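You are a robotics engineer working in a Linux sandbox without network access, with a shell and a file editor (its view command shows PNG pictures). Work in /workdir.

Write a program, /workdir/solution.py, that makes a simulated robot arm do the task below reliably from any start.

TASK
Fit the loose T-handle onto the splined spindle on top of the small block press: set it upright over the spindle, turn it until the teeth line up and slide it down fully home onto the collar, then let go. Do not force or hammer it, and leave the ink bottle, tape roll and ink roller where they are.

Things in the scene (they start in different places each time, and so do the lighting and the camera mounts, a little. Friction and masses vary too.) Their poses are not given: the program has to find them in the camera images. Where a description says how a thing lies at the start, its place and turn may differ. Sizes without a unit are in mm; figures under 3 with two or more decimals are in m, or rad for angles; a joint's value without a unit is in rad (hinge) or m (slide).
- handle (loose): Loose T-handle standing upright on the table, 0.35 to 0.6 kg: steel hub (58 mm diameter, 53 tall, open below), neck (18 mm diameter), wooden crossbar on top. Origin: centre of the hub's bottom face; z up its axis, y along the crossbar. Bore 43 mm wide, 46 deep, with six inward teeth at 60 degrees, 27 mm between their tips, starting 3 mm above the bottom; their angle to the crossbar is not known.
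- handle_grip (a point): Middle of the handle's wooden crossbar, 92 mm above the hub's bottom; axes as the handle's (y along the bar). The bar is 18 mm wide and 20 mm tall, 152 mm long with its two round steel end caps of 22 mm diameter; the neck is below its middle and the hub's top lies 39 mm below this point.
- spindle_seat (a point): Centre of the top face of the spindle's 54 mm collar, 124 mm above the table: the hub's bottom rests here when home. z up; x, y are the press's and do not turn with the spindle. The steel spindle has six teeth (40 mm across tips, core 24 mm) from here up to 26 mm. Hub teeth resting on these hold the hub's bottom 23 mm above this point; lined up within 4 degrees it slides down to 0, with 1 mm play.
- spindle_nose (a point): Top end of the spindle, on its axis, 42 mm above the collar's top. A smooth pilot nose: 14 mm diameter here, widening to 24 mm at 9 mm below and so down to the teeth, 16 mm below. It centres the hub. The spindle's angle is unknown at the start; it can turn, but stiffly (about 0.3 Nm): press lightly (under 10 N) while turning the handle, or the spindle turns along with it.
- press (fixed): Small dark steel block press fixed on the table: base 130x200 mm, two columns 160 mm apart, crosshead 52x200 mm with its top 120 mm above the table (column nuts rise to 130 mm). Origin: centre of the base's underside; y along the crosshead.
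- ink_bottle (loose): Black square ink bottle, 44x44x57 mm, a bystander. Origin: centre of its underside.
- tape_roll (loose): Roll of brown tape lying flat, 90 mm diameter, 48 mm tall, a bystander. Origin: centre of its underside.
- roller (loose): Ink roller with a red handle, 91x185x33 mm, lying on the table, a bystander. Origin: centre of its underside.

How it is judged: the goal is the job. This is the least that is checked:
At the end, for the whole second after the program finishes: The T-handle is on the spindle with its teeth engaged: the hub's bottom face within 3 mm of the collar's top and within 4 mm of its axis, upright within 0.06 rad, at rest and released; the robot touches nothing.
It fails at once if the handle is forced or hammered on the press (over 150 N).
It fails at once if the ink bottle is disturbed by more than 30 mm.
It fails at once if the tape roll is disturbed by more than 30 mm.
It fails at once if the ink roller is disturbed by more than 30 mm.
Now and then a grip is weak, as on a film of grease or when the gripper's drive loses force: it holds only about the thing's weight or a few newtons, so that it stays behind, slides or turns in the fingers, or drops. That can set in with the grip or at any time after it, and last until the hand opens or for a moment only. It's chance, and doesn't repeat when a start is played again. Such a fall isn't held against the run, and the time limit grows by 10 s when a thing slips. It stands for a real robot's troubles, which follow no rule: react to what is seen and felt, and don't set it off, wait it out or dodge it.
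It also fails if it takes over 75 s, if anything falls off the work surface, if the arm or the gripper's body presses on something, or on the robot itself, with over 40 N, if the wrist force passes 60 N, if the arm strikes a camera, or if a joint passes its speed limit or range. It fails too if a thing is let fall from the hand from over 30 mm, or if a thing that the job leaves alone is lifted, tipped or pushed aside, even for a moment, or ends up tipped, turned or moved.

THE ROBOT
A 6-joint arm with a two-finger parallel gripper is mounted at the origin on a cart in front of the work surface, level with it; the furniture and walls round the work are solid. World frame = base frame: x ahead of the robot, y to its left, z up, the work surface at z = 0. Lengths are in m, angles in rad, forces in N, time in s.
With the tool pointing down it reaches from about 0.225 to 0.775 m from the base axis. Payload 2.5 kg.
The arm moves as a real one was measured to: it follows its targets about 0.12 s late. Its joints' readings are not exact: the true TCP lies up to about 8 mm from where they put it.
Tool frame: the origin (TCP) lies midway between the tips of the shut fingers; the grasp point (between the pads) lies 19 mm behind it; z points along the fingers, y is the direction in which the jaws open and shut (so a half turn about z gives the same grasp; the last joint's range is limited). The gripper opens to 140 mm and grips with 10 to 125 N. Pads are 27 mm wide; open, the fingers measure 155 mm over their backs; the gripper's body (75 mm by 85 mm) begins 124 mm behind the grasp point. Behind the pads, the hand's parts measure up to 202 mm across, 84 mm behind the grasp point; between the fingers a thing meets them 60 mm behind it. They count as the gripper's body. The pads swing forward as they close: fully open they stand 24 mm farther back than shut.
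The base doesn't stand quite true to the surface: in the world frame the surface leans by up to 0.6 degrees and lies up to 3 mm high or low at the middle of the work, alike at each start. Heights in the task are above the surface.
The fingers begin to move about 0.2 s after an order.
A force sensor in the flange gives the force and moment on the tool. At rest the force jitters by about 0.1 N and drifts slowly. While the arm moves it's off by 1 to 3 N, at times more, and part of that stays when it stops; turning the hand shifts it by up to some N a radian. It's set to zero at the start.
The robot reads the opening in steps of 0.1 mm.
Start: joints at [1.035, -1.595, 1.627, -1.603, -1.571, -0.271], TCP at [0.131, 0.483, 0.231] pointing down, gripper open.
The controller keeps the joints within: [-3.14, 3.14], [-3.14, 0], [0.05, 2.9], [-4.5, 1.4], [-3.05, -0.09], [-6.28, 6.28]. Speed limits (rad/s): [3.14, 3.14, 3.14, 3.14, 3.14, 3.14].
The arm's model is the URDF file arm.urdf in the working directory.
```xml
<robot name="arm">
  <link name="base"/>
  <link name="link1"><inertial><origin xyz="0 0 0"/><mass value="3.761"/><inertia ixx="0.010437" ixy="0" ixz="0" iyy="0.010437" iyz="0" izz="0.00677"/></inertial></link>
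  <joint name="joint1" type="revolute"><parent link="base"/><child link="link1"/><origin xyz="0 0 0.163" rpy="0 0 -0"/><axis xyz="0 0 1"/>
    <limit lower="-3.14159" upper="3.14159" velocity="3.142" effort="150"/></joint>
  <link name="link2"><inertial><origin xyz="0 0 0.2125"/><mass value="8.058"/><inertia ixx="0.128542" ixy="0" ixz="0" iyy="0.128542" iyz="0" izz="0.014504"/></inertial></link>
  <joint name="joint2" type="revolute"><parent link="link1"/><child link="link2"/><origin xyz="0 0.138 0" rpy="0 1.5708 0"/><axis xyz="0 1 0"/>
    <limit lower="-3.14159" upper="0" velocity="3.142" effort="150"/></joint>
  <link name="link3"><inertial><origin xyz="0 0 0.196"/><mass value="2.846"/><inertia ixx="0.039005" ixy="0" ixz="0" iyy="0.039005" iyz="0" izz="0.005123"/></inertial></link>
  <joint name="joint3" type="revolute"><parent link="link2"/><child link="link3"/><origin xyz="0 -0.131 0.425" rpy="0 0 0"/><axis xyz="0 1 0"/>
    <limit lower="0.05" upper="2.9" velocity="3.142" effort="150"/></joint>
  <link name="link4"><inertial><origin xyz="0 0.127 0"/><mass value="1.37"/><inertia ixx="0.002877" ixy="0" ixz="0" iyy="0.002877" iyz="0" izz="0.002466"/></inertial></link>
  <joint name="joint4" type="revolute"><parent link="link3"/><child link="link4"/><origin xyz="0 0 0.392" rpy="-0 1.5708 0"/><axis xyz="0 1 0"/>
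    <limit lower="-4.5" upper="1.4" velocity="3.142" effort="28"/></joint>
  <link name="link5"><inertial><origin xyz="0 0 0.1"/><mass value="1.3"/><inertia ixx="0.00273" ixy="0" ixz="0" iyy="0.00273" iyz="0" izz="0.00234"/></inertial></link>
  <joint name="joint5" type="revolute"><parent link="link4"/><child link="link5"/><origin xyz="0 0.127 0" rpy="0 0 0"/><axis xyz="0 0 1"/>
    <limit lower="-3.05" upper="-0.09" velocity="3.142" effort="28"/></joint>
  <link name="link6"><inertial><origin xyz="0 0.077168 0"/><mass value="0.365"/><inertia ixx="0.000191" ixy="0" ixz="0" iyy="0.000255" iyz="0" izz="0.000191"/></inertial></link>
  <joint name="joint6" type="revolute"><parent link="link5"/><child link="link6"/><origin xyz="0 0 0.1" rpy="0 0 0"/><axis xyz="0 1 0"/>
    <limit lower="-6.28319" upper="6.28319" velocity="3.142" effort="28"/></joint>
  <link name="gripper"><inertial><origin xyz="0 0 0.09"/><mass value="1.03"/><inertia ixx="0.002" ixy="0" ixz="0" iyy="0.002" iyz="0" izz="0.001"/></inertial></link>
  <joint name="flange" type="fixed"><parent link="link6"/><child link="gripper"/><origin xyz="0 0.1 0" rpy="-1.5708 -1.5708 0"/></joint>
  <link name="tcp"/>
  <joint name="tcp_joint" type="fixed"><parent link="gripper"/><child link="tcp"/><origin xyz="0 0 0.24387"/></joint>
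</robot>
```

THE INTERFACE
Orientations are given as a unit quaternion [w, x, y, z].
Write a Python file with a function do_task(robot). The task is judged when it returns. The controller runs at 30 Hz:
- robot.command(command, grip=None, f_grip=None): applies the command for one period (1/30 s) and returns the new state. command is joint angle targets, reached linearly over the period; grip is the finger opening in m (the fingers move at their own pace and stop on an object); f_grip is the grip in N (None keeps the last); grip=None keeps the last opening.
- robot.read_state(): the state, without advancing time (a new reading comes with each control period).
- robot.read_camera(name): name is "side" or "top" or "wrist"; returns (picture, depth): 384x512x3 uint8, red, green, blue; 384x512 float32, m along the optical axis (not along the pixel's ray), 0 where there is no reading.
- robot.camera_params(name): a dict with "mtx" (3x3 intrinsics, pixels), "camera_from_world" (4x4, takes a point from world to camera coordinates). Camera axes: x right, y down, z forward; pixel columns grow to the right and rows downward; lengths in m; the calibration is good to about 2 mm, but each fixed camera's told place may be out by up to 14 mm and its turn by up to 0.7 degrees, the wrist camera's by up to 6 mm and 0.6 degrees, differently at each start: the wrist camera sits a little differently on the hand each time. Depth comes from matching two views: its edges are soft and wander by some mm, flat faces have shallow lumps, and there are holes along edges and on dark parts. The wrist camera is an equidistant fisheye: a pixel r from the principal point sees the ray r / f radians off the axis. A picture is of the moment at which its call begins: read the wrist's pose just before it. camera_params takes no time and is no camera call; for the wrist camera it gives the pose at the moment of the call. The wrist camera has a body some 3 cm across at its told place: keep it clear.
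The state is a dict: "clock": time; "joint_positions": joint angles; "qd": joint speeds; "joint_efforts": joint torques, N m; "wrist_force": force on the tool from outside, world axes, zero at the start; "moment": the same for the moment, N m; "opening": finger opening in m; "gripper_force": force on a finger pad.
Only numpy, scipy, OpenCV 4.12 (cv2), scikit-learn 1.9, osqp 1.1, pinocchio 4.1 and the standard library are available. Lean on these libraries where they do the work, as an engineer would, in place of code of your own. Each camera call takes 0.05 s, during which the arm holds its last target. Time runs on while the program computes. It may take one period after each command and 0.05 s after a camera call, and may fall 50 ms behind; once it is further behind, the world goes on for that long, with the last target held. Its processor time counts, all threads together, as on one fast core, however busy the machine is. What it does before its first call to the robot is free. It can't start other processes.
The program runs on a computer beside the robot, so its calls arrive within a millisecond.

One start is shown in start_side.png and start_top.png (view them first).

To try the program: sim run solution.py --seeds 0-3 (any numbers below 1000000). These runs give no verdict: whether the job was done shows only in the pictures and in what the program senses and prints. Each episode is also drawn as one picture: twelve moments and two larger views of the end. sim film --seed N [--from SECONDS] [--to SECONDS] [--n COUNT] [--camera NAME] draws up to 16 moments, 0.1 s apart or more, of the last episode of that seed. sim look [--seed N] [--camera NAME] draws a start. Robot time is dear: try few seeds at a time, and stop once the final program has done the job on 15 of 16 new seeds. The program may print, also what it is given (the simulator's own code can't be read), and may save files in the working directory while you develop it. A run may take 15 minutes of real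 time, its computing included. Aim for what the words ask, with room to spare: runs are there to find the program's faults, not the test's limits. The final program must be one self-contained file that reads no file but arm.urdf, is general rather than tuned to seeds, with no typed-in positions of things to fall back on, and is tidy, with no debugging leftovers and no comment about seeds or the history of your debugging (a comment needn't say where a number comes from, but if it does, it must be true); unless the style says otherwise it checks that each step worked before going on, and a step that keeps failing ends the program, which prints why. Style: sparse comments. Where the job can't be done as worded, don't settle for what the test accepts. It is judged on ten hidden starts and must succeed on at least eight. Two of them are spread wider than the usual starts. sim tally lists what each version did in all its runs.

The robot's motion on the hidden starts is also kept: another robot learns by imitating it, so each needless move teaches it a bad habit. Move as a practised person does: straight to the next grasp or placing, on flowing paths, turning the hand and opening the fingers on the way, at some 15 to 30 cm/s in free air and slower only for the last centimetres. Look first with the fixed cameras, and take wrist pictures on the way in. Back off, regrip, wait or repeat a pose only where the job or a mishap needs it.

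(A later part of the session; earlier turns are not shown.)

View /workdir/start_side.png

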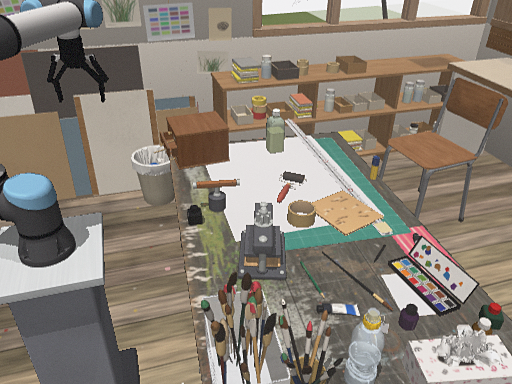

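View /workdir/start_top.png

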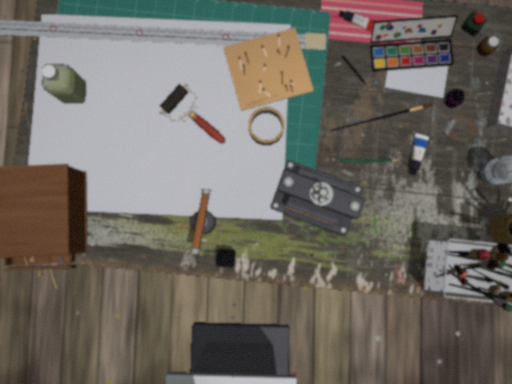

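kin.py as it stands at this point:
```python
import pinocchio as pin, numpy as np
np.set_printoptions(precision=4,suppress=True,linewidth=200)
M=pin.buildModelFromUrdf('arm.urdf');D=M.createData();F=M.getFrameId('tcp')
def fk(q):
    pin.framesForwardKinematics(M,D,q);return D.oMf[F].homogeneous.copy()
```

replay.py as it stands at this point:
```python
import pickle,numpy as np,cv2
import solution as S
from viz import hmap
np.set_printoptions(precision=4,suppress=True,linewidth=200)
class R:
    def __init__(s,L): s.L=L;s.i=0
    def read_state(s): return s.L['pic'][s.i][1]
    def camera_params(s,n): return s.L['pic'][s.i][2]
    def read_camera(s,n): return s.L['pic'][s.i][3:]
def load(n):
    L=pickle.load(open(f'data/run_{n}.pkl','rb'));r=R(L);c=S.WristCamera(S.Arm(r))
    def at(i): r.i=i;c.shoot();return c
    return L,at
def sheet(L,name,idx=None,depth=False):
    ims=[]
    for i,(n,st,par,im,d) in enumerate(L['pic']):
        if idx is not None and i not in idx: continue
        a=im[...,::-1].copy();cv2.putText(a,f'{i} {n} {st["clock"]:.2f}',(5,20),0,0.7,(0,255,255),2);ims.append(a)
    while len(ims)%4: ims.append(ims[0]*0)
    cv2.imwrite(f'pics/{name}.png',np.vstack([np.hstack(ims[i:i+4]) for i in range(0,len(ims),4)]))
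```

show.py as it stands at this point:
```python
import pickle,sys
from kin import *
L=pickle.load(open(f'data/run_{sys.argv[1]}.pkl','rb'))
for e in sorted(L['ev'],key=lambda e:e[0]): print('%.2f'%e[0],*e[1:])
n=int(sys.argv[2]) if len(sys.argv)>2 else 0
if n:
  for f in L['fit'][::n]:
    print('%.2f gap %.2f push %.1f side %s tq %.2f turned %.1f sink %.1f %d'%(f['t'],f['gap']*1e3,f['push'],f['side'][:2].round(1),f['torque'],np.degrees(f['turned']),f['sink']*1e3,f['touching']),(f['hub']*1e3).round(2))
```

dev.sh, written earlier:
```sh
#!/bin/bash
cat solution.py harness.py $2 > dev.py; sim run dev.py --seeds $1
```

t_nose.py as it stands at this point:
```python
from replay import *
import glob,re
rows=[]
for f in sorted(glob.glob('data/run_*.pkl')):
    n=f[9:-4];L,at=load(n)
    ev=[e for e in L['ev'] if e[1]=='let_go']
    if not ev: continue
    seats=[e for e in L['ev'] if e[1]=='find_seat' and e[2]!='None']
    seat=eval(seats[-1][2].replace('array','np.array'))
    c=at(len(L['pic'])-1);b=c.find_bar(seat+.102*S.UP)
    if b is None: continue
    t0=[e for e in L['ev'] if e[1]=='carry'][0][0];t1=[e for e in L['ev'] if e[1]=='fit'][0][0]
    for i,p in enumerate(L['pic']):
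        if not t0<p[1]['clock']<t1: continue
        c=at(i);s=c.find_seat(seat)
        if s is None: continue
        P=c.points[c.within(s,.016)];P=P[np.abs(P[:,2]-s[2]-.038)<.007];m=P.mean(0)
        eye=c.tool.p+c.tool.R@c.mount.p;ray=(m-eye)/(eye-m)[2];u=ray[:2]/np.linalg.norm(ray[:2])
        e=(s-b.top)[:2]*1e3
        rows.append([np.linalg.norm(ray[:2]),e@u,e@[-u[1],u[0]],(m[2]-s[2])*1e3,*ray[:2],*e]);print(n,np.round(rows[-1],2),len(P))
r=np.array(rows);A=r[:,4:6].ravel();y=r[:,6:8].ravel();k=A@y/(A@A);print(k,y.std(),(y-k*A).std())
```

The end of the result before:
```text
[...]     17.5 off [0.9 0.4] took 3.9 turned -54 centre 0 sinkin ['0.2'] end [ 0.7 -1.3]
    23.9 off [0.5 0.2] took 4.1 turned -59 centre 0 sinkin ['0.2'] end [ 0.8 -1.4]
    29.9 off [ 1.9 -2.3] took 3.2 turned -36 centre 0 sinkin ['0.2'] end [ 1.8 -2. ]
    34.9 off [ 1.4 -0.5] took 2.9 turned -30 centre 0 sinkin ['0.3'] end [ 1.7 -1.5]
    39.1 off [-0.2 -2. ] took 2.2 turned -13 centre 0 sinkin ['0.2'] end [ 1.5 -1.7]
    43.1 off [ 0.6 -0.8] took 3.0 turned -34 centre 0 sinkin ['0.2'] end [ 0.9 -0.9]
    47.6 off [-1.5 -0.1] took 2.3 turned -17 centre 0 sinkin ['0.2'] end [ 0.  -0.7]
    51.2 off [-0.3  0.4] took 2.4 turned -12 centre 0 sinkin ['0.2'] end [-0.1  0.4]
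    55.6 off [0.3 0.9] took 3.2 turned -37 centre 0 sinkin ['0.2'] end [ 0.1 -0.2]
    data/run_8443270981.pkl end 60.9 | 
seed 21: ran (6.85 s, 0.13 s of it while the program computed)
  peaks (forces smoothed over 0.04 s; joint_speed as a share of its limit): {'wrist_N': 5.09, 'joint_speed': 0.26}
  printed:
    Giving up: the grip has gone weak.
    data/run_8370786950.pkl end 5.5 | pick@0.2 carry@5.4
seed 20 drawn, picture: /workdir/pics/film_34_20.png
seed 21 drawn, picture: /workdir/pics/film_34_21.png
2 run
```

```bash
cd /workdir; cat > st.py <<'E'
import pickle,sys
from kin import *
L=pickle.load(open(f'data/run_{sys.argv[1]}.pkl','rb'));a,b=float(sys.argv[2]),float(sys.argv[3]);n=int(sys.argv[4]) if len(sys.argv)>4 else 1
for q,st,g,f in [s for s in L['st'] if a<s[1]['clock']<b][::n]:
    print(f"{st['clock']:.2f}",(fk(q)[:3,3]*1000).round(1),(fk(st['joint_positions'])[:3,3]*1000).round(1),st['wrist_force'].round(1),st['moment'].round(2),g,f,round(st['opening']*1000,1),round(st['gripper_force'],1))
E
python3 st.py 8370786950 4.9 6; 
cat > f_drop.py <<'E'
_rng=np.random.default_rng(time.time_ns()%2**32);_F={'t':None,'delay':_rng.uniform(0.7,2.0)}
print('drop after',round(_F['delay'],2))
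_c=Job.carry
def carry(self):
    if _F['t'] is None:_F['t']=self.arm.clock+_F['delay']
    _c(self)
Job.carry=carry
def FAULT(s,grip,f):
    t=s.read_state()['clock']
    if _F['t'] and _F['t']<t<_F['t']+0.35 and grip==0: return 0.021,f
    return grip,f
Arm.weak=property(lambda s: s.state['gripper_force']<0.75*GRIP and not (_F['t'] and _F['t']<s.clock<_F['t']+0.9))
E
./dev.sh 22-25 f_drop.py; ./dev.sh 21-21 f_rep.py
```

```text
4.93 [ 578.8 -330.1   64.2] [ 578.8 -330.    65.2] [-0.3 -0.5  0.4] [0.06 0.01 0.01] 0.05 60.0 50.1 0.0
4.97 [ 578.8 -330.1   64.2] [ 578.8 -330.    64.8] [ 0.2 -0.6  0.5] [0.05 0.01 0.01] 0.0 60.0 50.1 0.0
5.00 [ 578.8 -330.1   64.2] [ 578.8 -330.1   64.5] [ 0.1 -1.   0.6] [0.06 0.01 0.02] 0.0 60.0 50.1 0.0
5.03 [ 578.8 -330.1   64.2] [ 578.8 -330.1   64.4] [ 0.3 -1.   0.6] [0.06 0.02 0.02] 0.0 60.0 50.1 0.0
5.07 [ 578.8 -330.1   64.2] [ 578.8 -330.1   64.3] [-0.1 -1.1  0.2] [0.07 0.01 0.02] 0.0 60.0 50.1 0.0
5.10 [ 578.8 -330.1   64.2] [ 578.8 -330.1   64.3] [ 0.2 -0.9  0.8] [0.07 0.01 0.02] 0.0 60.0 50.1 0.0
5.13 [ 578.8 -330.1   64.2] [ 578.8 -330.1   64.3] [ 0.5 -1.1  0.4] [0.06 0.02 0.01] 0.0 60.0 50.1 0.0
5.17 [ 578.8 -330.1   64.2] [ 578.8 -330.1   64.3] [-0.2 -1.2  0.5] [0.06 0.01 0.02] 0.0 60.0 44.0 0.0
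5.20 [ 578.8 -330.1   64.2] [ 578.8 -330.1   64.2] [-0.  -1.2  0.8] [0.07 0.01 0.02] 0.0 60.0 36.0 0.0
5.23 [ 578.8 -330.1   64.2] [ 578.8 -330.1   64.2] [-0.2 -1.4  0.6] [0.07 0.01 0.02] 0.0 60.0 27.6 0.0
5.27 [ 578.8 -330.1   64.2] [ 578.8 -330.1   64.2] [ 0.2 -0.8  0.7] [0.07 0.01 0.02] 0.0 60.0 19.3 0.0
5.30 [ 578.8 -330.1   64.2] [ 578.9 -330.3   64.5] [ 1.5 -2.  -2.2] [-0.12 -0.35  0.03] 0.0 60.0 16.2 59.4
5.33 [ 578.8 -330.1   64.2] [ 579.  -330.2   64.5] [ 1.  -1.7  1.9] [-0.12 -0.23  0.03] 0.0 60.0 16.2 60.1
5.37 [ 578.8 -330.1   64.2] [ 579.  -330.2   64.5] [ 0.9 -1.4  2.1] [-0.08 -0.21  0.04] 0.0 60.0 16.2 60.1
5.45 [ 578.8 -330.1   64.3] [ 579.  -330.2   64.5] [ 0.8 -1.5  2.1] [-0.08 -0.19  0.04] 0.0 60.0 16.2 60.1
5.48 [ 578.8 -330.1   64.6] [ 579.  -330.2   64.5] [ 1.4 -1.2  1.4] [-0.13 -0.22  0.03] 0.0 60.0 16.2 60.1
5.52 [ 578.8 -330.1   65.1] [ 579.  -330.2   64.5] [ 0.9 -1.6  0.3] [-0.16 -0.24  0.03] 0.0 60.0 16.2 60.0
5.55 [ 578.8 -330.1   65.8] [ 578.9 -330.1   64.5] [ 0.3 -0.9 -1.1] [-0.01 -0.13  0.03] 0.0 60.0 16.7 40.1
seed 22: ran (14.83 s, 0.12 s of it while the program computed)
  peaks (forces smoothed over 0.04 s; joint_speed as a share of its limit): {'wrist_N': 5.86, 'joint_speed': 0.24}
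  printed:
    drop after 1.24
    7.1 s: the handle has slipped out.
    8.8 s: the handle is lost.
    10.0 s: the handle is lost.
    11.2 s: the handle is lost.
    12.3 s: the handle is lost.
    13.5 s: the handle is lost.
    Giving up: too many mishaps.
    data/run_8529690445.pkl end 13.5 | pick@0.2 carry@5.2 search@7.7 recover@7.1 search@8.9 recover@8.8 search@10.1 recover@10.0 search@11.2 recover@11.2 search@12.4 recover@12.3
seed 23: ran (14.22 s, 0.12 s of it while the program computed)
  peaks (forces smoothed over 0.04 s; joint_speed as a share of its limit): {'wrist_N': 6.97, 'joint_speed': 0.27}
  printed:
    drop after 1.45
    6.5 s: the handle has slipped out.
    8.1 s: the handle is lost.
    9.3 s: the handle is lost.
    10.5 s: the handle is lost.
    11.7 s: the handle is lost.
    12.9 s: the handle is lost.
    Giving up: too many mishaps.
    data/run_8521266884.pkl end 12.9 | pick@0.2 carry@4.4 search@7.0 recover@6.5 search@8.2 recover@8.1 search@9.4 recover@9.3 search@10.6 recover@10.5 search@11.8 recover@11.7
seed 24: ran (16.68 s, 0.2 s of it while the program computed)
  peaks (forces smoothed over 0.04 s; joint_speed as a share of its limit): {'wrist_N': 8.65, 'joint_speed': 0.29}
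  printed:
    drop after 1.85
    7.4 s: the handle has slipped out.
    final [ 0.9  2.4 -1.5] views 3 mount [-5.1  5.7 -2.6]
    The handle is home on the spindle.
    data/run_8504224980.pkl end 15.3 | pick@0.2 carry@5.0 search@7.9 recover@7.4 pick@8.1 enter@10.0 turn_to_notch@10.8 sink_in@11.9 slide_home@12.2 fit@9.8 let_go@13.9
seed 25: ran (14.6 s, 0.13 s of it while the program computed)
  peaks (forces smoothed over 0.04 s; joint_speed as a share of its limit): {'wrist_N': 6.8, 'joint_speed': 0.4}
  printed:
    drop after 1.42
    6.9 s: the handle has slipped out.
    8.6 s: the handle is lost.
    9.8 s: the handle is lost.
    10.9 s: the handle is lost.
    12.1 s: the handle is lost.
    13.3 s: the handle is lost.
    Giving up: too many mishaps.
    data/run_8528330163.pkl end 13.3 | pick@0.2 carry@4.9 search@7.5 recover@6.9 search@8.7 recover@8.6 search@9.8 recover@9.8 search@11.0 recover@10.9 search@12.2 recover@12.1
seed 22 drawn, picture: /workdir/pics/film_38_22.png
seed 23 drawn, picture: /workdir/pics/film_38_23.png
seed 24 drawn, picture: /workdir/pics/film_38_24.png
seed 25 drawn, picture: /workdir/pics/film_38_25.png
4 run
seed 21: ran (68.01 s, 0.17 s of it while the program computed)
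  peaks (forces smoothed over 0.04 s; joint_speed as a share of its limit): {'wrist_N': 7.15, 'joint_speed': 0.34}
  printed:
    8.6 off [0. 0.] took 7.0 turned -9 centre 1 sinkin ['1.5'] end [-0.5  1.2]
    16.7 off [-2.9  0.9] took 2.3 turned -13 centre 0 sinkin ['0.2'] end [-0.7  1.4]
    20.4 off [-0.3 -0.4] took 2.5 turned -17 centre 0 sinkin ['0.3'] end [-0.7  1.3]
    23.9 off [-0.4 -0.3] took 8.4 turned -49 centre 1 sinkin ['1.5'] end [-0.1  1.4]
    34.9 off [-1.8 -0.9] took 2.4 turned -10 centre 0 sinkin ['0.2'] end [-0.6  1.3]
    39.5 off [-0.9 -0.5] took 3.4 turned -42 centre 0 sinkin ['0.2'] end [-0.5  0.9]
    44.2 off [-1.4 -1.4] took 2.5 turned -15 centre 0 sinkin ['0.2'] end [-0.8  1.1]
    48.9 off [-0.3 -0.4] took 3.6 turned -46 centre 0 sinkin ['0.3'] end [-0.5  1.2]
    54.6 off [-1.5 -2.6] took 3.6 turned -41 centre 0 sinkin ['0.2'] end [-0.2  1.1]
    59.3 off [ 2.6 -1.4] took 4.3 turned -58 centre 0 sinkin ['0.2'] end [-0.3  1.3]
    data/run_8628713236.pkl end 66.7 | 
seed 21 drawn, picture: /workdir/pics/film_39_21.png
1 run
```

```bash
cd /workdir; python3 - <<'E'
from replay import *
ims=[]
for n in (8529690445,8521266884,8528330163,8504224980):
    L,at=load(n);t=[e for e in L['ev'] if e[1]=='search'][0][0]
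    idx=[i for i,p in enumerate(L['pic']) if p[1]['clock']>=t-0.5]
    ims.append(np.hstack([L['pic'][i][3][...,::-1] for i in (idx[0],idx[1],idx[2],idx[-1])]))
cv2.imwrite('pics/z.png',np.vstack(ims))
E
python3 show.py 8628713236 2 | awk '$1>9.5 && $1<15.8'
```

View /workdir/pics/z.png

View /workdir/pics/film_38_22.png

```text
9.53 gap 25.82 push 0.7 side [-0.  -0.1] tq -0.01 turned 0.0 sink 13.7 0 [490.05 157.71 147.7 ]
9.59 gap 25.12 push 0.7 side [-0.  -0.1] tq -0.02 turned 0.0 sink 9.5 0 [490.04 157.71 146.41]
9.66 gap 24.62 push 0.6 side [-0.  0.] tq -0.01 turned 0.0 sink 7.0 0 [490.04 157.73 145.48]
9.72 gap 24.16 push 0.6 side [-0.  0.] tq -0.02 turned 0.0 sink 6.9 0 [490.05 157.73 144.81]
9.79 gap 23.70 push 0.2 side [0.  0.1] tq -0.02 turned 0.0 sink 6.9 0 [490.06 157.74 144.28]
9.86 gap 23.23 push -0.1 side [-0.   0.1] tq -0.02 turned 0.0 sink 6.9 0 [490.06 157.74 143.79]
9.93 gap 23.58 push 5.1 side [-0.9 -0.1] tq -0.02 turned 0.0 sink -17.5 1 [490.26 157.74 143.57]
9.99 gap 23.62 push 5.3 side [-1.3 -0.1] tq -0.02 turned 0.0 sink -0.6 3 [490.27 157.73 143.61]
10.06 gap 23.63 push 4.1 side [-1.  -0.2] tq -0.02 turned -0.2 sink -0.1 5 [490.21 157.73 143.64]
10.12 gap 23.62 push 4.0 side [-0.7 -0.2] tq -0.01 turned -1.1 sink 0.3 7 [490.18 157.71 143.65]
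10.19 gap 23.60 push 3.8 side [-0.5 -0.1] tq -0.01 turned -2.8 sink 0.3 9 [490.19 157.71 143.65]
10.26 gap 23.57 push 3.7 side [-0.4 -0.1] tq -0.01 turned -4.5 sink 0.5 11 [490.19 157.71 143.64]
10.32 gap 23.55 push 3.7 side [-0.4  0. ] tq -0.01 turned -6.2 sink 0.4 13 [490.19 157.72 143.62]
10.39 gap 23.52 push 3.9 side [-0.4  0.1] tq -0.00 turned -7.9 sink 0.2 15 [490.2  157.72 143.6 ]
10.46 gap 23.50 push 3.5 side [-0.3  0.1] tq 0.01 turned -9.6 sink 0.3 17 [490.19 157.73 143.58]
10.53 gap 23.46 push 2.8 side [-0.3  0.1] tq 0.02 turned -11.4 sink 0.7 19 [490.17 157.74 143.53]
10.59 gap 23.40 push 2.6 side [-0.2  0. ] tq 0.01 turned -13.1 sink 0.9 21 [490.14 157.73 143.46]
10.66 gap 23.34 push 2.4 side [-0.1 -0. ] tq -0.00 turned -14.8 sink 1.0 23 [490.11 157.72 143.36]
10.72 gap 23.26 push 1.4 side [-0.   0.1] tq -0.01 turned -16.5 sink 1.4 25 [490.04 157.72 143.23]
10.79 gap 23.15 push 1.4 side [-0.1  0.7] tq -0.01 turned -18.2 sink 1.6 27 [490.   157.79 143.1 ]
10.86 gap 23.04 push 1.7 side [-0.6  1. ] tq 0.02 turned -19.6 sink 1.6 29 [489.97 157.87 143.01]
10.93 gap 22.96 push 3.7 side [-0.2  0.1] tq 0.01 turned -20.3 sink 1.0 31 [490.14 157.81 143.07]
10.99 gap 22.95 push 5.8 side [-0.5 -0.3] tq -0.01 turned -20.7 sink -0.1 33 [490.25 157.96 143.18]
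11.06 gap 23.00 push 6.1 side [-0.3 -0.7] tq 0.00 turned -20.9 sink -0.8 35 [490.25 158.2  143.23]
11.12 gap 23.06 push 6.0 side [-0.1 -0.9] tq -0.00 turned -21.0 sink -0.9 37 [490.23 158.41 143.25]
11.19 gap 23.10 push 5.4 side [ 0.1 -1.1] tq -0.00 turned -21.0 sink -0.5 39 [490.19 158.56 143.28]
11.26 gap 23.13 push 5.3 side [ 0.3 -1.1] tq -0.02 turned -21.1 sink -0.4 41 [490.15 158.63 143.3 ]
11.32 gap 23.16 push 5.1 side [ 0.3 -1. ] tq -0.01 turned -21.1 sink -0.3 43 [490.14 158.64 143.32]
11.39 gap 23.17 push 5.0 side [ 0.3 -0.8] tq -0.02 turned -21.1 sink -0.2 45 [490.14 158.61 143.33]
11.46 gap 23.19 push 4.8 side [ 0.4 -0.8] tq -0.02 turned -21.1 sink -0.2 47 [490.16 158.57 143.34]
11.53 gap 23.20 push 4.5 side [ 0.3 -0.7] tq -0.02 turned -21.1 sink -0.1 49 [490.15 158.55 143.34]
11.59 gap 23.20 push 4.5 side [ 0.3 -0.6] tq -0.02 turned -21.1 sink 0.0 51 [490.16 158.54 143.35]
11.66 gap 23.20 push 4.6 side [ 0.3 -0.4] tq -0.02 turned -21.1 sink -0.0 53 [490.17 158.52 143.36]
11.72 gap 23.20 push 4.6 side [ 0.2 -0.3] tq -0.02 turned -21.1 sink 0.0 55 [490.18 158.52 143.36]
11.79 gap 23.20 push 4.6 side [ 0.2 -0.3] tq -0.01 turned -21.1 sink -0.0 57 [490.19 158.51 143.35]
11.86 gap 23.20 push 4.8 side [ 0.2 -0.3] tq -0.01 turned -21.1 sink -0.0 59 [490.18 158.5  143.35]
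11.93 gap 23.21 push 4.9 side [ 0.2 -0.2] tq -0.01 turned -21.1 sink -0.1 61 [490.19 158.5  143.36]
11.99 gap 23.22 push 4.6 side [ 0.2 -0.2] tq -0.01 turned -21.1 sink -0.1 63 [490.19 158.5  143.36]
12.06 gap 23.22 push 4.6 side [ 0.2 -0.2] tq -0.01 turned -21.1 sink 0.0 65 [490.19 158.5  143.37]
12.12 gap 23.22 push 4.6 side [ 0.2 -0.2] tq -0.01 turned -21.1 sink -0.1 67 [490.18 158.5  143.36]
12.19 gap 23.23 push 4.6 side [ 0.3 -0.2] tq -0.01 turned -21.1 sink -0.0 69 [490.18 158.51 143.37]
12.26 gap 23.22 push 4.4 side [ 0.2 -0.2] tq -0.02 turned -21.1 sink 0.1 71 [490.19 158.5  143.37]
12.32 gap 23.60 push 4.1 side [ 0.3 -0.2] tq -0.02 turned -20.9 sink 0.0 0 [490.18 158.51 143.37]
12.39 gap 24.09 push 2.6 side [ 0.5 -0.2] tq -0.02 turned -20.0 sink 0.0 0 [490.1  158.5  143.48]
12.46 gap 24.37 push 1.0 side [ 0.1 -0.1] tq -0.03 turned -18.3 sink 0.0 0 [489.93 158.51 143.68]
12.53 gap 24.52 push 0.6 side [-0.  -0.1] tq -0.03 turned -16.6 sink 0.0 0 [489.88 158.51 143.94]
12.59 gap 24.61 push 0.4 side [ 0. -0.] tq -0.02 turned -14.9 sink 0.0 0 [489.9  158.51 144.16]
12.66 gap 24.66 push 0.4 side [ 0.1 -0.1] tq -0.01 turned -13.2 sink 0.0 0 [489.92 158.53 144.31]
12.72 gap 24.69 push 0.4 side [ 0.  -0.1] tq -0.00 turned -11.5 sink 0.0 0 [489.89 158.52 144.38]
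12.79 gap 24.70 push 0.3 side [ 0.  -0.1] tq -0.00 turned -9.9 sink 0.0 0 [489.89 158.51 144.43]
12.86 gap 24.70 push 0.5 side [-0.  -0.1] tq -0.01 turned -9.2 sink 0.0 0 [489.93 158.51 144.47]
12.93 gap 24.70 push 0.5 side [ 0.  -0.1] tq 0.01 turned -9.1 sink 0.0 0 [490.2  158.62 144.48]
12.99 gap 24.70 push 0.4 side [ 0.1 -0.2] tq -0.00 turned -9.1 sink 0.0 0 [490.56 158.96 144.48]
13.06 gap 24.70 push 0.2 side [ 0.1 -0.1] tq -0.01 turned -9.1 sink 0.0 0 [490.74 159.54 144.47]
13.12 gap 24.70 push 0.2 side [ 0.1 -0.1] tq 0.00 turned -9.1 sink 0.0 0 [490.57 160.17 144.46]
13.19 gap 24.70 push 0.3 side [ 0.  -0.3] tq 0.00 turned -9.1 sink 0.0 0 [490.05 160.47 144.44]
13.26 gap 24.70 push 0.2 side [ 0.2 -0.4] tq 0.01 turned -9.1 sink 0.0 0 [489.44 160.47 144.45]
13.32 gap 24.70 push 0.1 side [ 0.1 -0.2] tq -0.00 turned -9.1 sink 0.0 0 [488.82 160.22 144.47]
13.39 gap 24.70 push -0.0 side [ 0.2 -0.2] tq -0.01 turned -9.1 sink 0.0 0 [488.3  159.83 144.47]
13.46 gap 24.70 push -0.1 side [ 1.  -0.1] tq -0.02 turned -9.1 sink 0.0 0 [488.06 159.24 144.53]
13.53 gap 24.70 push -0.2 side [ 1.2 -0.1] tq -0.01 turned -9.1 sink 0.0 0 [487.97 158.56 144.55]
13.59 gap 24.70 push 0.5 side [1.1 1.3] tq -0.01 turned -9.1 sink 0.0 0 [488.04 158.03 144.54]
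13.66 gap 24.70 push 0.1 side [0.9 2.5] tq -0.01 turned -9.1 sink 0.0 0 [488.32 157.58 144.54]
13.72 gap 24.70 push -0.1 side [0.9 3.1] tq -0.01 turned -9.1 sink 0.0 0 [488.81 157.21 144.54]
13.79 gap 24.70 push -0.0 side [0.2 3.7] tq -0.01 turned -9.1 sink 0.0 0 [489.37 157.01 144.52]
13.86 gap 24.70 push -0.1 side [-0.7  3.9] tq 0.01 turned -9.1 sink 0.0 0 [489.93 156.97 144.47]
13.93 gap 24.70 push 0.1 side [-1.1  3.5] tq 0.02 turned -9.1 sink 0.0 0 [490.5  157.14 144.43]
13.99 gap 24.70 push 0.4 side [-1.5  2.7] tq 0.01 turned -9.1 sink 0.0 0 [491.08 157.39 144.41]
14.06 gap 24.70 push 0.3 side [-2.2  1.7] tq 0.00 turned -9.1 sink 0.0 0 [491.4  157.79 144.36]
14.12 gap 24.70 push 0.3 side [-2.7  0.4] tq 0.01 turned -9.1 sink 0.0 0 [491.57 158.26 144.32]
14.19 gap 24.70 push 0.4 side [-2.5 -0.1] tq 0.00 turned -9.1 sink 0.0 0 [491.59 158.86 144.32]
14.26 gap 24.70 push 0.5 side [-1.4 -0.1] tq -0.00 turned -9.1 sink 0.0 0 [491.49 159.5  144.35]
14.32 gap 24.70 push 0.3 side [-0.3 -0.4] tq -0.01 turned -9.1 sink 0.0 0 [491.24 159.94 144.43]
14.39 gap 24.70 push 0.0 side [-0.  -0.1] tq -0.00 turned -9.1 sink 0.0 0 [490.77 159.86 144.45]
14.46 gap 24.70 push -0.2 side [ 0.  -0.1] tq -0.00 turned -9.1 sink 0.0 0 [490.34 159.62 144.47]
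14.53 gap 24.70 push -0.1 side [ 0.  -0.1] tq -0.02 turned -9.1 sink 0.0 0 [490.04 159.38 144.48]
14.59 gap 24.30 push 0.4 side [ 0.  -0.1] tq -0.02 turned -9.1 sink 6.8 0 [489.87 159.2  144.46]
14.66 gap 23.84 push 0.3 side [ 0.  -0.1] tq -0.02 turned -9.1 sink 6.9 0 [489.78 159.09 144.27]
14.72 gap 23.38 push -0.0 side [ 0.1 -0.1] tq -0.02 turned -9.1 sink 6.9 0 [489.71 159.03 143.9 ]
14.79 gap 22.93 push 0.2 side [ 0.1 -0.1] tq -0.01 turned -9.1 sink 6.9 0 [489.66 159.   143.47]
14.86 gap 22.47 push 0.6 side [0.1 0. ] tq -0.01 turned -9.1 sink 6.9 0 [489.65 158.98 143.02]
14.93 gap 22.01 push 0.5 side [0.2 0.1] tq -0.01 turned -9.1 sink 6.8 0 [489.65 158.98 142.57]
14.99 gap 21.56 push 0.4 side [0.2 0.1] tq -0.01 turned -9.1 sink 6.8 0 [489.65 158.98 142.12]
15.06 gap 21.11 push 0.6 side [0.2 0.2] tq -0.01 turned -9.1 sink 6.7 0 [489.64 158.98 141.66]
15.12 gap 20.67 push 0.5 side [0.2 0.2] tq -0.01 turned -9.1 sink 6.7 0 [489.64 158.99 141.21]
15.19 gap 20.22 push 0.3 side [0.2 0.2] tq -0.01 turned -9.1 sink 6.7 0 [489.64 158.99 140.76]
15.26 gap 19.78 push 0.5 side [0.2 0.2] tq -0.01 turned -9.1 sink 6.6 0 [489.64 158.99 140.32]
15.32 gap 19.33 push 0.3 side [0.1 0.2] tq -0.02 turned -9.1 sink 6.7 0 [489.63 158.99 139.87]
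15.39 gap 18.89 push 0.3 side [0.1 0.2] tq -0.03 turned -9.1 sink 6.7 0 [489.63 158.99 139.43]
15.46 gap 17.94 push 0.5 side [0.  0.2] tq -0.02 turned -9.1 sink 16.7 0 [489.64 158.99 138.98]
15.53 gap 16.66 push 0.8 side [-0.1  0.2] tq -0.04 turned -9.1 sink 19.2 0 [489.65 158.99 138.27]
15.59 gap 15.39 push 0.9 side [-0.2  0.3] tq -0.03 turned -9.1 sink 19.1 0 [489.63 158.99 137.23]
```

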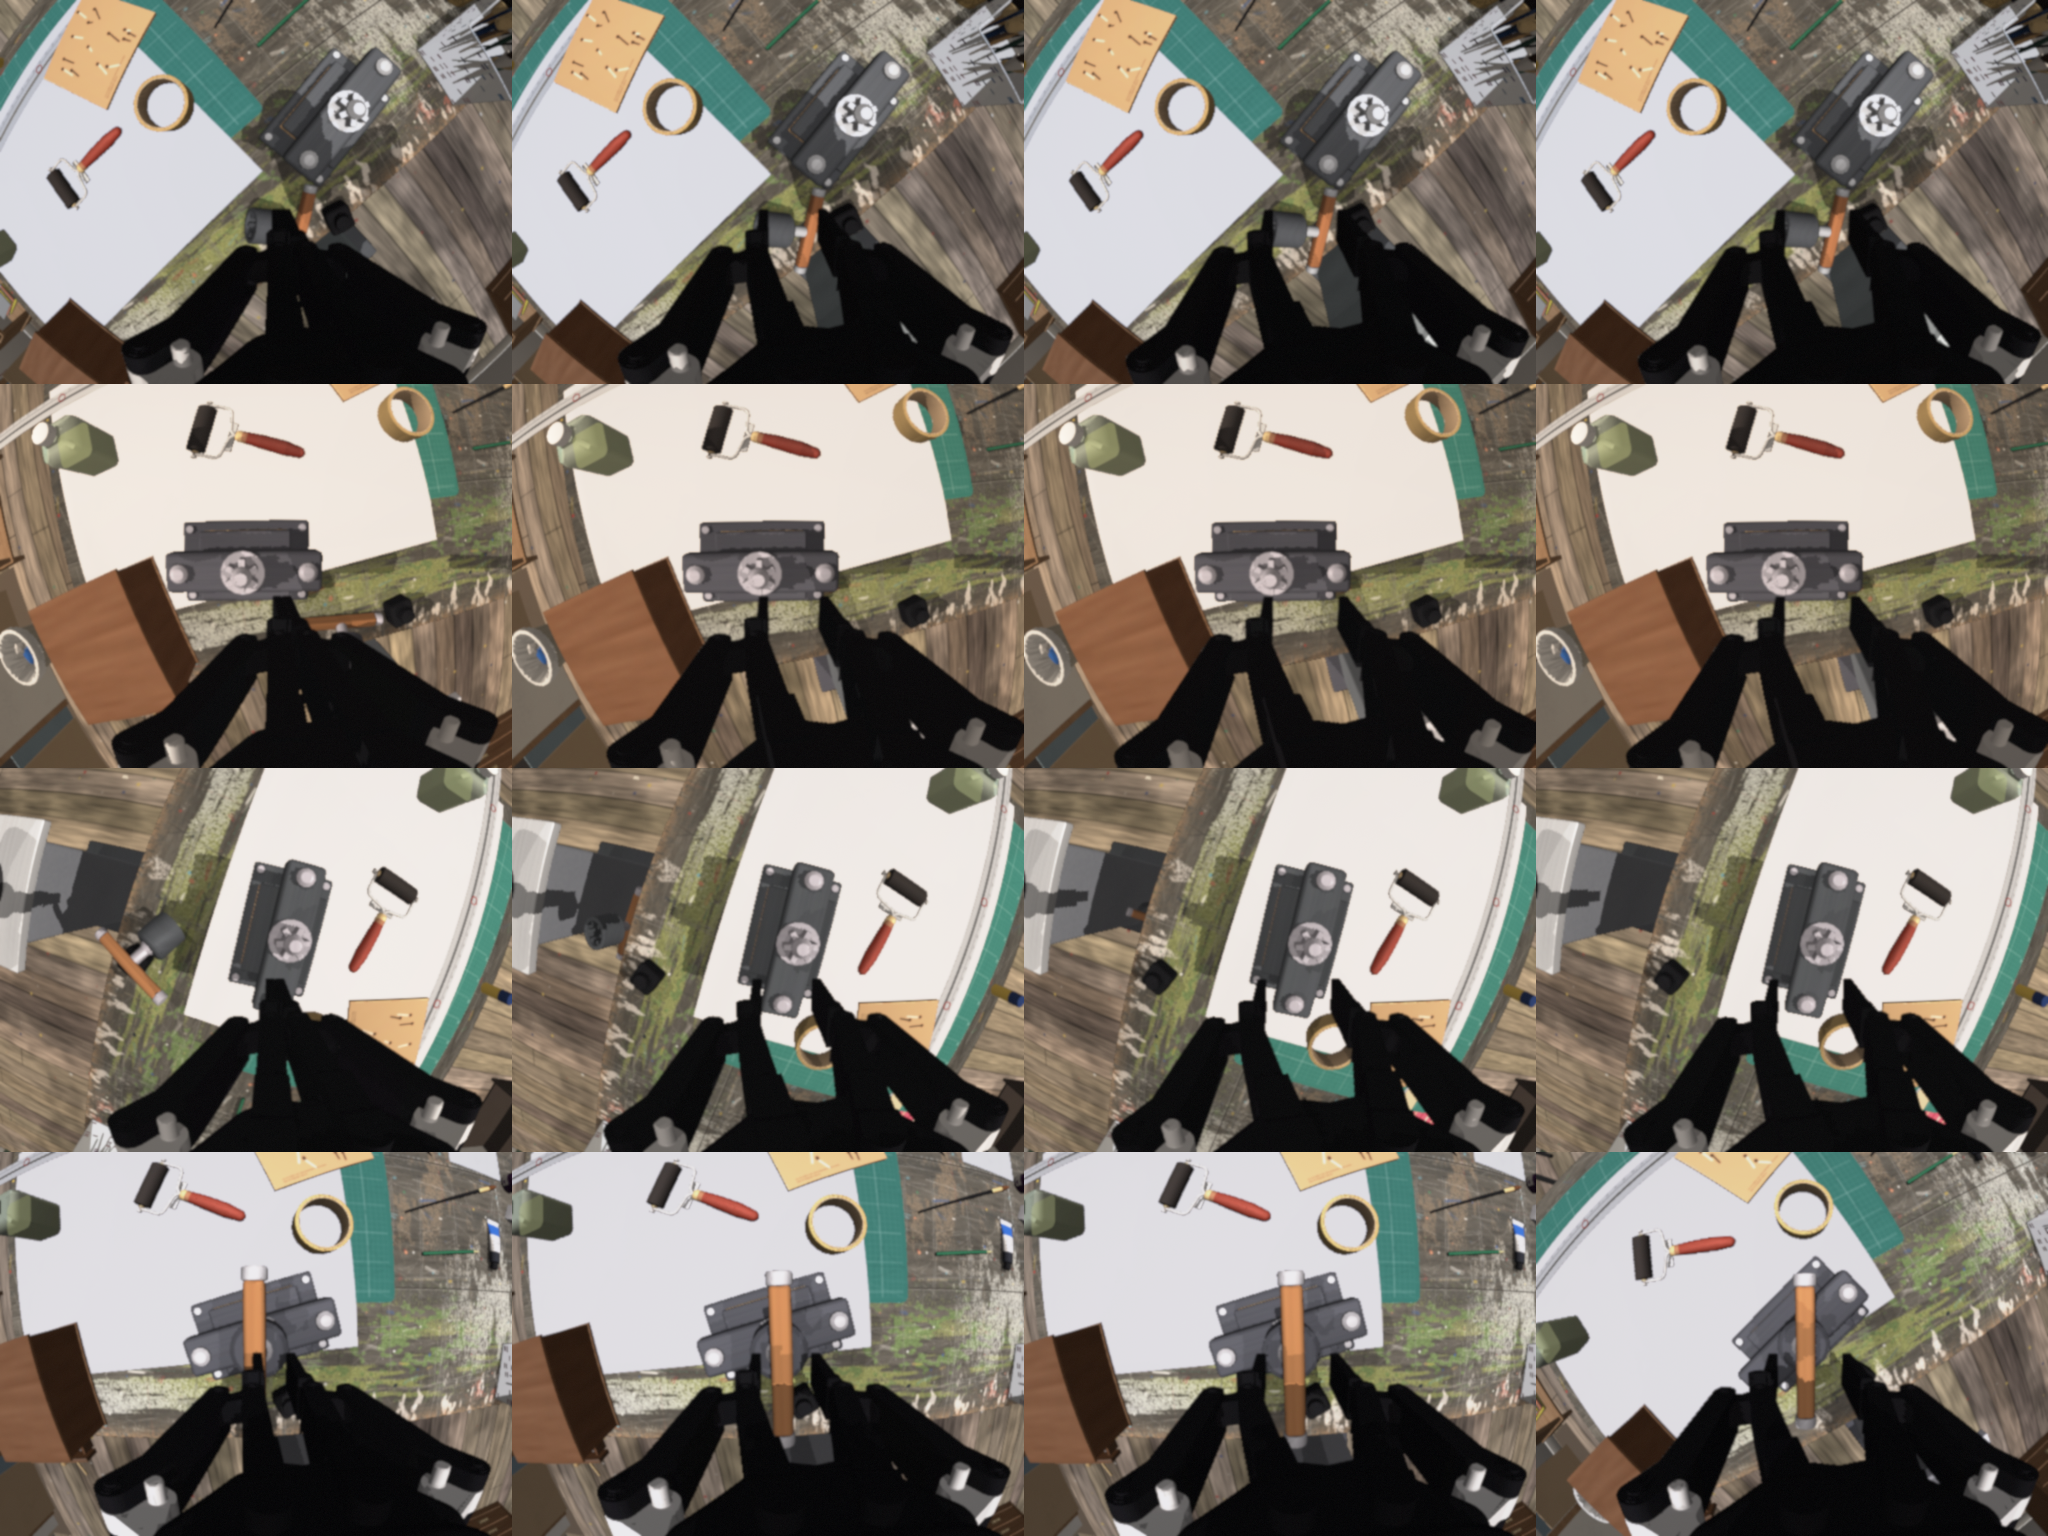

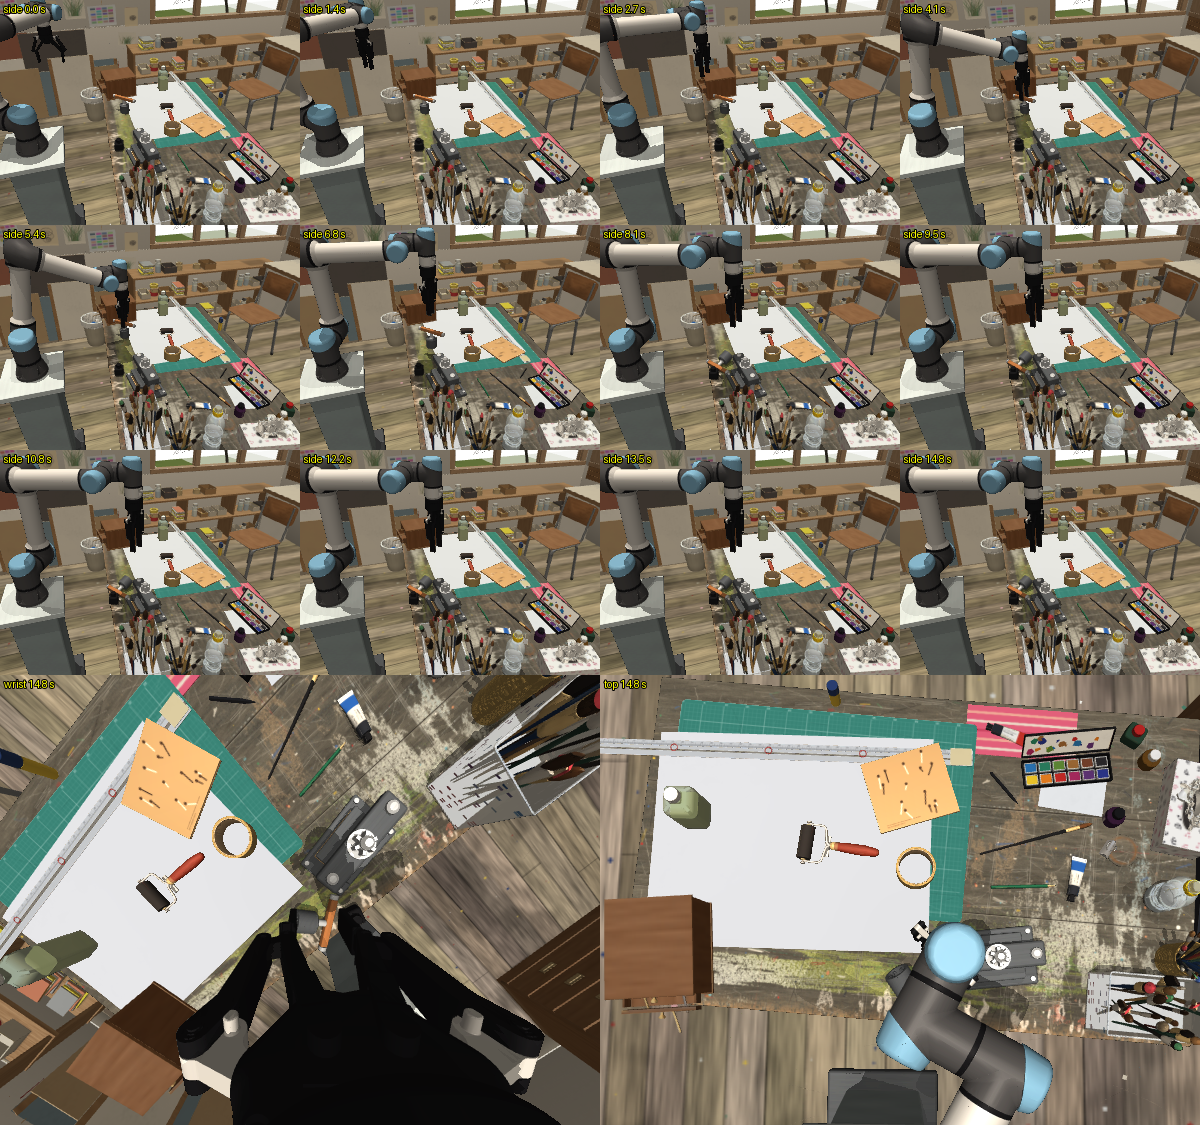

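```bash
cd /workdir; cat > t_nose.py <<'E'
from replay import *
import glob,re,pinocchio as pin
rows=[]
for f in sorted(glob.glob('data/run_*.pkl')):
    n=f[9:-4];L,at=load(n)
    ev=[e for e in L['ev'] if e[1]=='let_go' and 'until' in e[2]]
    if not ev or any(e[1]=='recover' for e in L['ev']): continue
    seats=[e for e in L['ev'] if e[1]=='find_seat' and e[2]!='None']
    seat=eval(seats[-1][2].replace('array','np.array'))
    c=at(len(L['pic'])-1);b=c.find_bar(seat+.102*S.UP)
    if b is None: continue
    t0=[e for e in L['ev'] if e[1]=='carry'][0][0];t1=[e for e in L['ev'] if e[1]=='fit'][0][0]
    yawf=S.heading(c.tool.R[:,0])
    for i,p in enumerate(L['pic']):
        if not t0<p[1]['clock']<t1: continue
        c=at(i)
        if S.flat_distance(c.tool.p,seat)<0.04: continue
        s=c.find_seat(seat)
        if s is None: continue
        st=p[1];v=(S.forward(st['joint_positions']+1e-3*st['qd']).p-c.tool.p)*1e3
        eye=c.tool.p+c.tool.R@c.mount.p;ray=(s-eye)/(eye-s)[2]
        e=(s-b.top)[:2]*1e3
        rows.append([*e,*ray[:2],*v[:2],*c.tool.R[:2,0],*c.tool.R[:2,1]]);print(n,np.round(rows[-1][:8],2))
r=np.array(rows);y=r[:,:2].ravel();one=np.tile(np.eye(2),(len(r),1))
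for cols in ([],[2],[4],[2,4],[2,4,6,8],[4,6,8]):
    A=np.column_stack([one]+[r[:,k:k+2].ravel() for k in cols]);k=np.linalg.lstsq(A,y,rcond=None)[0];print(cols,k,(y-A@k).std())
E
python3 t_nose.py
```

```text
7641708147 [-1.41 -2.12  0.05  0.41  0.07  0.24  0.69  0.72]
7641708147 [-0.52 -1.12  0.01  0.25  0.07  0.29  0.69  0.72]
7641708147 [-0.75 -1.23 -0.03  0.09  0.07  0.29  0.69  0.72]
7645705910 [-0.32 -0.81  0.22  0.35  0.05  0.28 -0.42  0.91]
7645705910 [-0.1  -0.52  0.2   0.2   0.02  0.27 -0.42  0.91]
7880324359 [ 0.72  2.53 -0.17 -0.55 -0.01 -0.28  0.98 -0.19]
7880324359 [ 0.39  1.68 -0.18 -0.4   0.04 -0.28  0.98 -0.2 ]
7880324359 [ 0.02  0.9  -0.2  -0.26  0.02 -0.26  0.98 -0.2 ]
7881243755 [-1.39 -0.62 -0.21 -0.57 -0.   -0.28  0.99 -0.17]
7881243755 [-2.04 -0.5  -0.22 -0.43 -0.   -0.27  0.99 -0.17]
7881243755 [-1.35 -0.41 -0.21 -0.28 -0.   -0.26  0.99 -0.17]
7881243755 [-1.45 -1.22 -0.21 -0.16  0.   -0.18  0.99 -0.17]
7882748512 [-0.42 -0.05 -0.14 -0.6   0.03 -0.27  1.   -0.04]
7882748512 [-0.47 -0.   -0.16 -0.44  0.05 -0.25  1.   -0.06]
7882748512 [ 0.06 -0.14 -0.18 -0.31  0.04 -0.24  1.   -0.07]
7882748512 [ 0.06 -0.23 -0.2  -0.2   0.02 -0.17  1.   -0.07]
7907428240 [-1.35 -1.94  0.02  0.34  0.01  0.28  0.26  0.96]
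7907428240 [-1.36 -0.83  0.02  0.19  0.    0.28  0.26  0.96]
7907428240 [-1.8  -0.71  0.02  0.05  0.    0.23  0.26  0.96]
7912656658 [-0.82  1.34 -0.09 -0.4   0.04 -0.27  0.4  -0.91]
7912656658 [-0.47  0.78 -0.1  -0.25 -0.   -0.29  0.4  -0.91]
8175616775 [-1.52 -4.08  0.24  0.23  0.15  0.23  0.62  0.79]
8175616775 [-1.6  -2.56  0.11  0.07  0.19  0.2   0.62  0.79]
8179939725 [-1.99 -0.42 -0.17 -0.5   0.01 -0.25  0.87 -0.49]
8179939725 [-1.28 -1.06 -0.18 -0.3   0.03 -0.24  0.87 -0.49]
8179939725 [-1.84 -1.68 -0.19 -0.12  0.01 -0.21  0.87 -0.49]
8183671212 [-2.84  0.   -0.14 -0.72  0.04 -0.18  0.99  0.11]
8183671212 [-1.9   0.97 -0.14 -0.45  0.01 -0.31  1.    0.05]
8183671212 [-0.39  0.58 -0.16 -0.24  0.04 -0.23  1.    0.04]
8187429645 [-0.77  0.49 -0.34 -0.55 -0.05 -0.27  0.94 -0.35]
8187429645 [-0.4   0.8  -0.29 -0.34 -0.07 -0.3   0.94 -0.35]
8187429645 [ 0.32 -0.53 -0.25 -0.15 -0.04 -0.21  0.94 -0.35]
8210803216 [-3.54  1.04 -0.23 -0.51 -0.02 -0.28  0.97 -0.23]
8210803216 [-3.78  0.89 -0.22 -0.33 -0.01 -0.22  0.97 -0.23]
8210803216 [-3.89 -0.23 -0.21 -0.18 -0.01 -0.19  0.97 -0.23]
8215735735 [ 0.84 -1.81 -0.28  0.39 -0.04  0.28  0.95  0.31]
8215735735 [ 0.93 -2.16 -0.24  0.21 -0.08  0.24  0.95  0.31]
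8215735735 [ 0.78 -1.23 -0.2   0.05 -0.04  0.19  0.95  0.31]
[] [-0.9905 -0.426 ] 1.242986322100014
[2] [-1.2864 -0.8344 -2.4109] 1.0954909283002858
[4] [-0.9283 -0.7097 -3.7017] 1.0640030067263238
[2, 4] [-0.9985 -0.747  -0.4908 -3.1038] 1.0623470984893464
[2, 4, 6, 8] [-1.1061 -0.3483 -1.7123 -2.0337 -0.1485  0.6668] 1.0301636198808493
[4, 6, 8] [-1.1093 -0.3633 -4.6316  0.1971  0.5649] 1.0419836114262655
```

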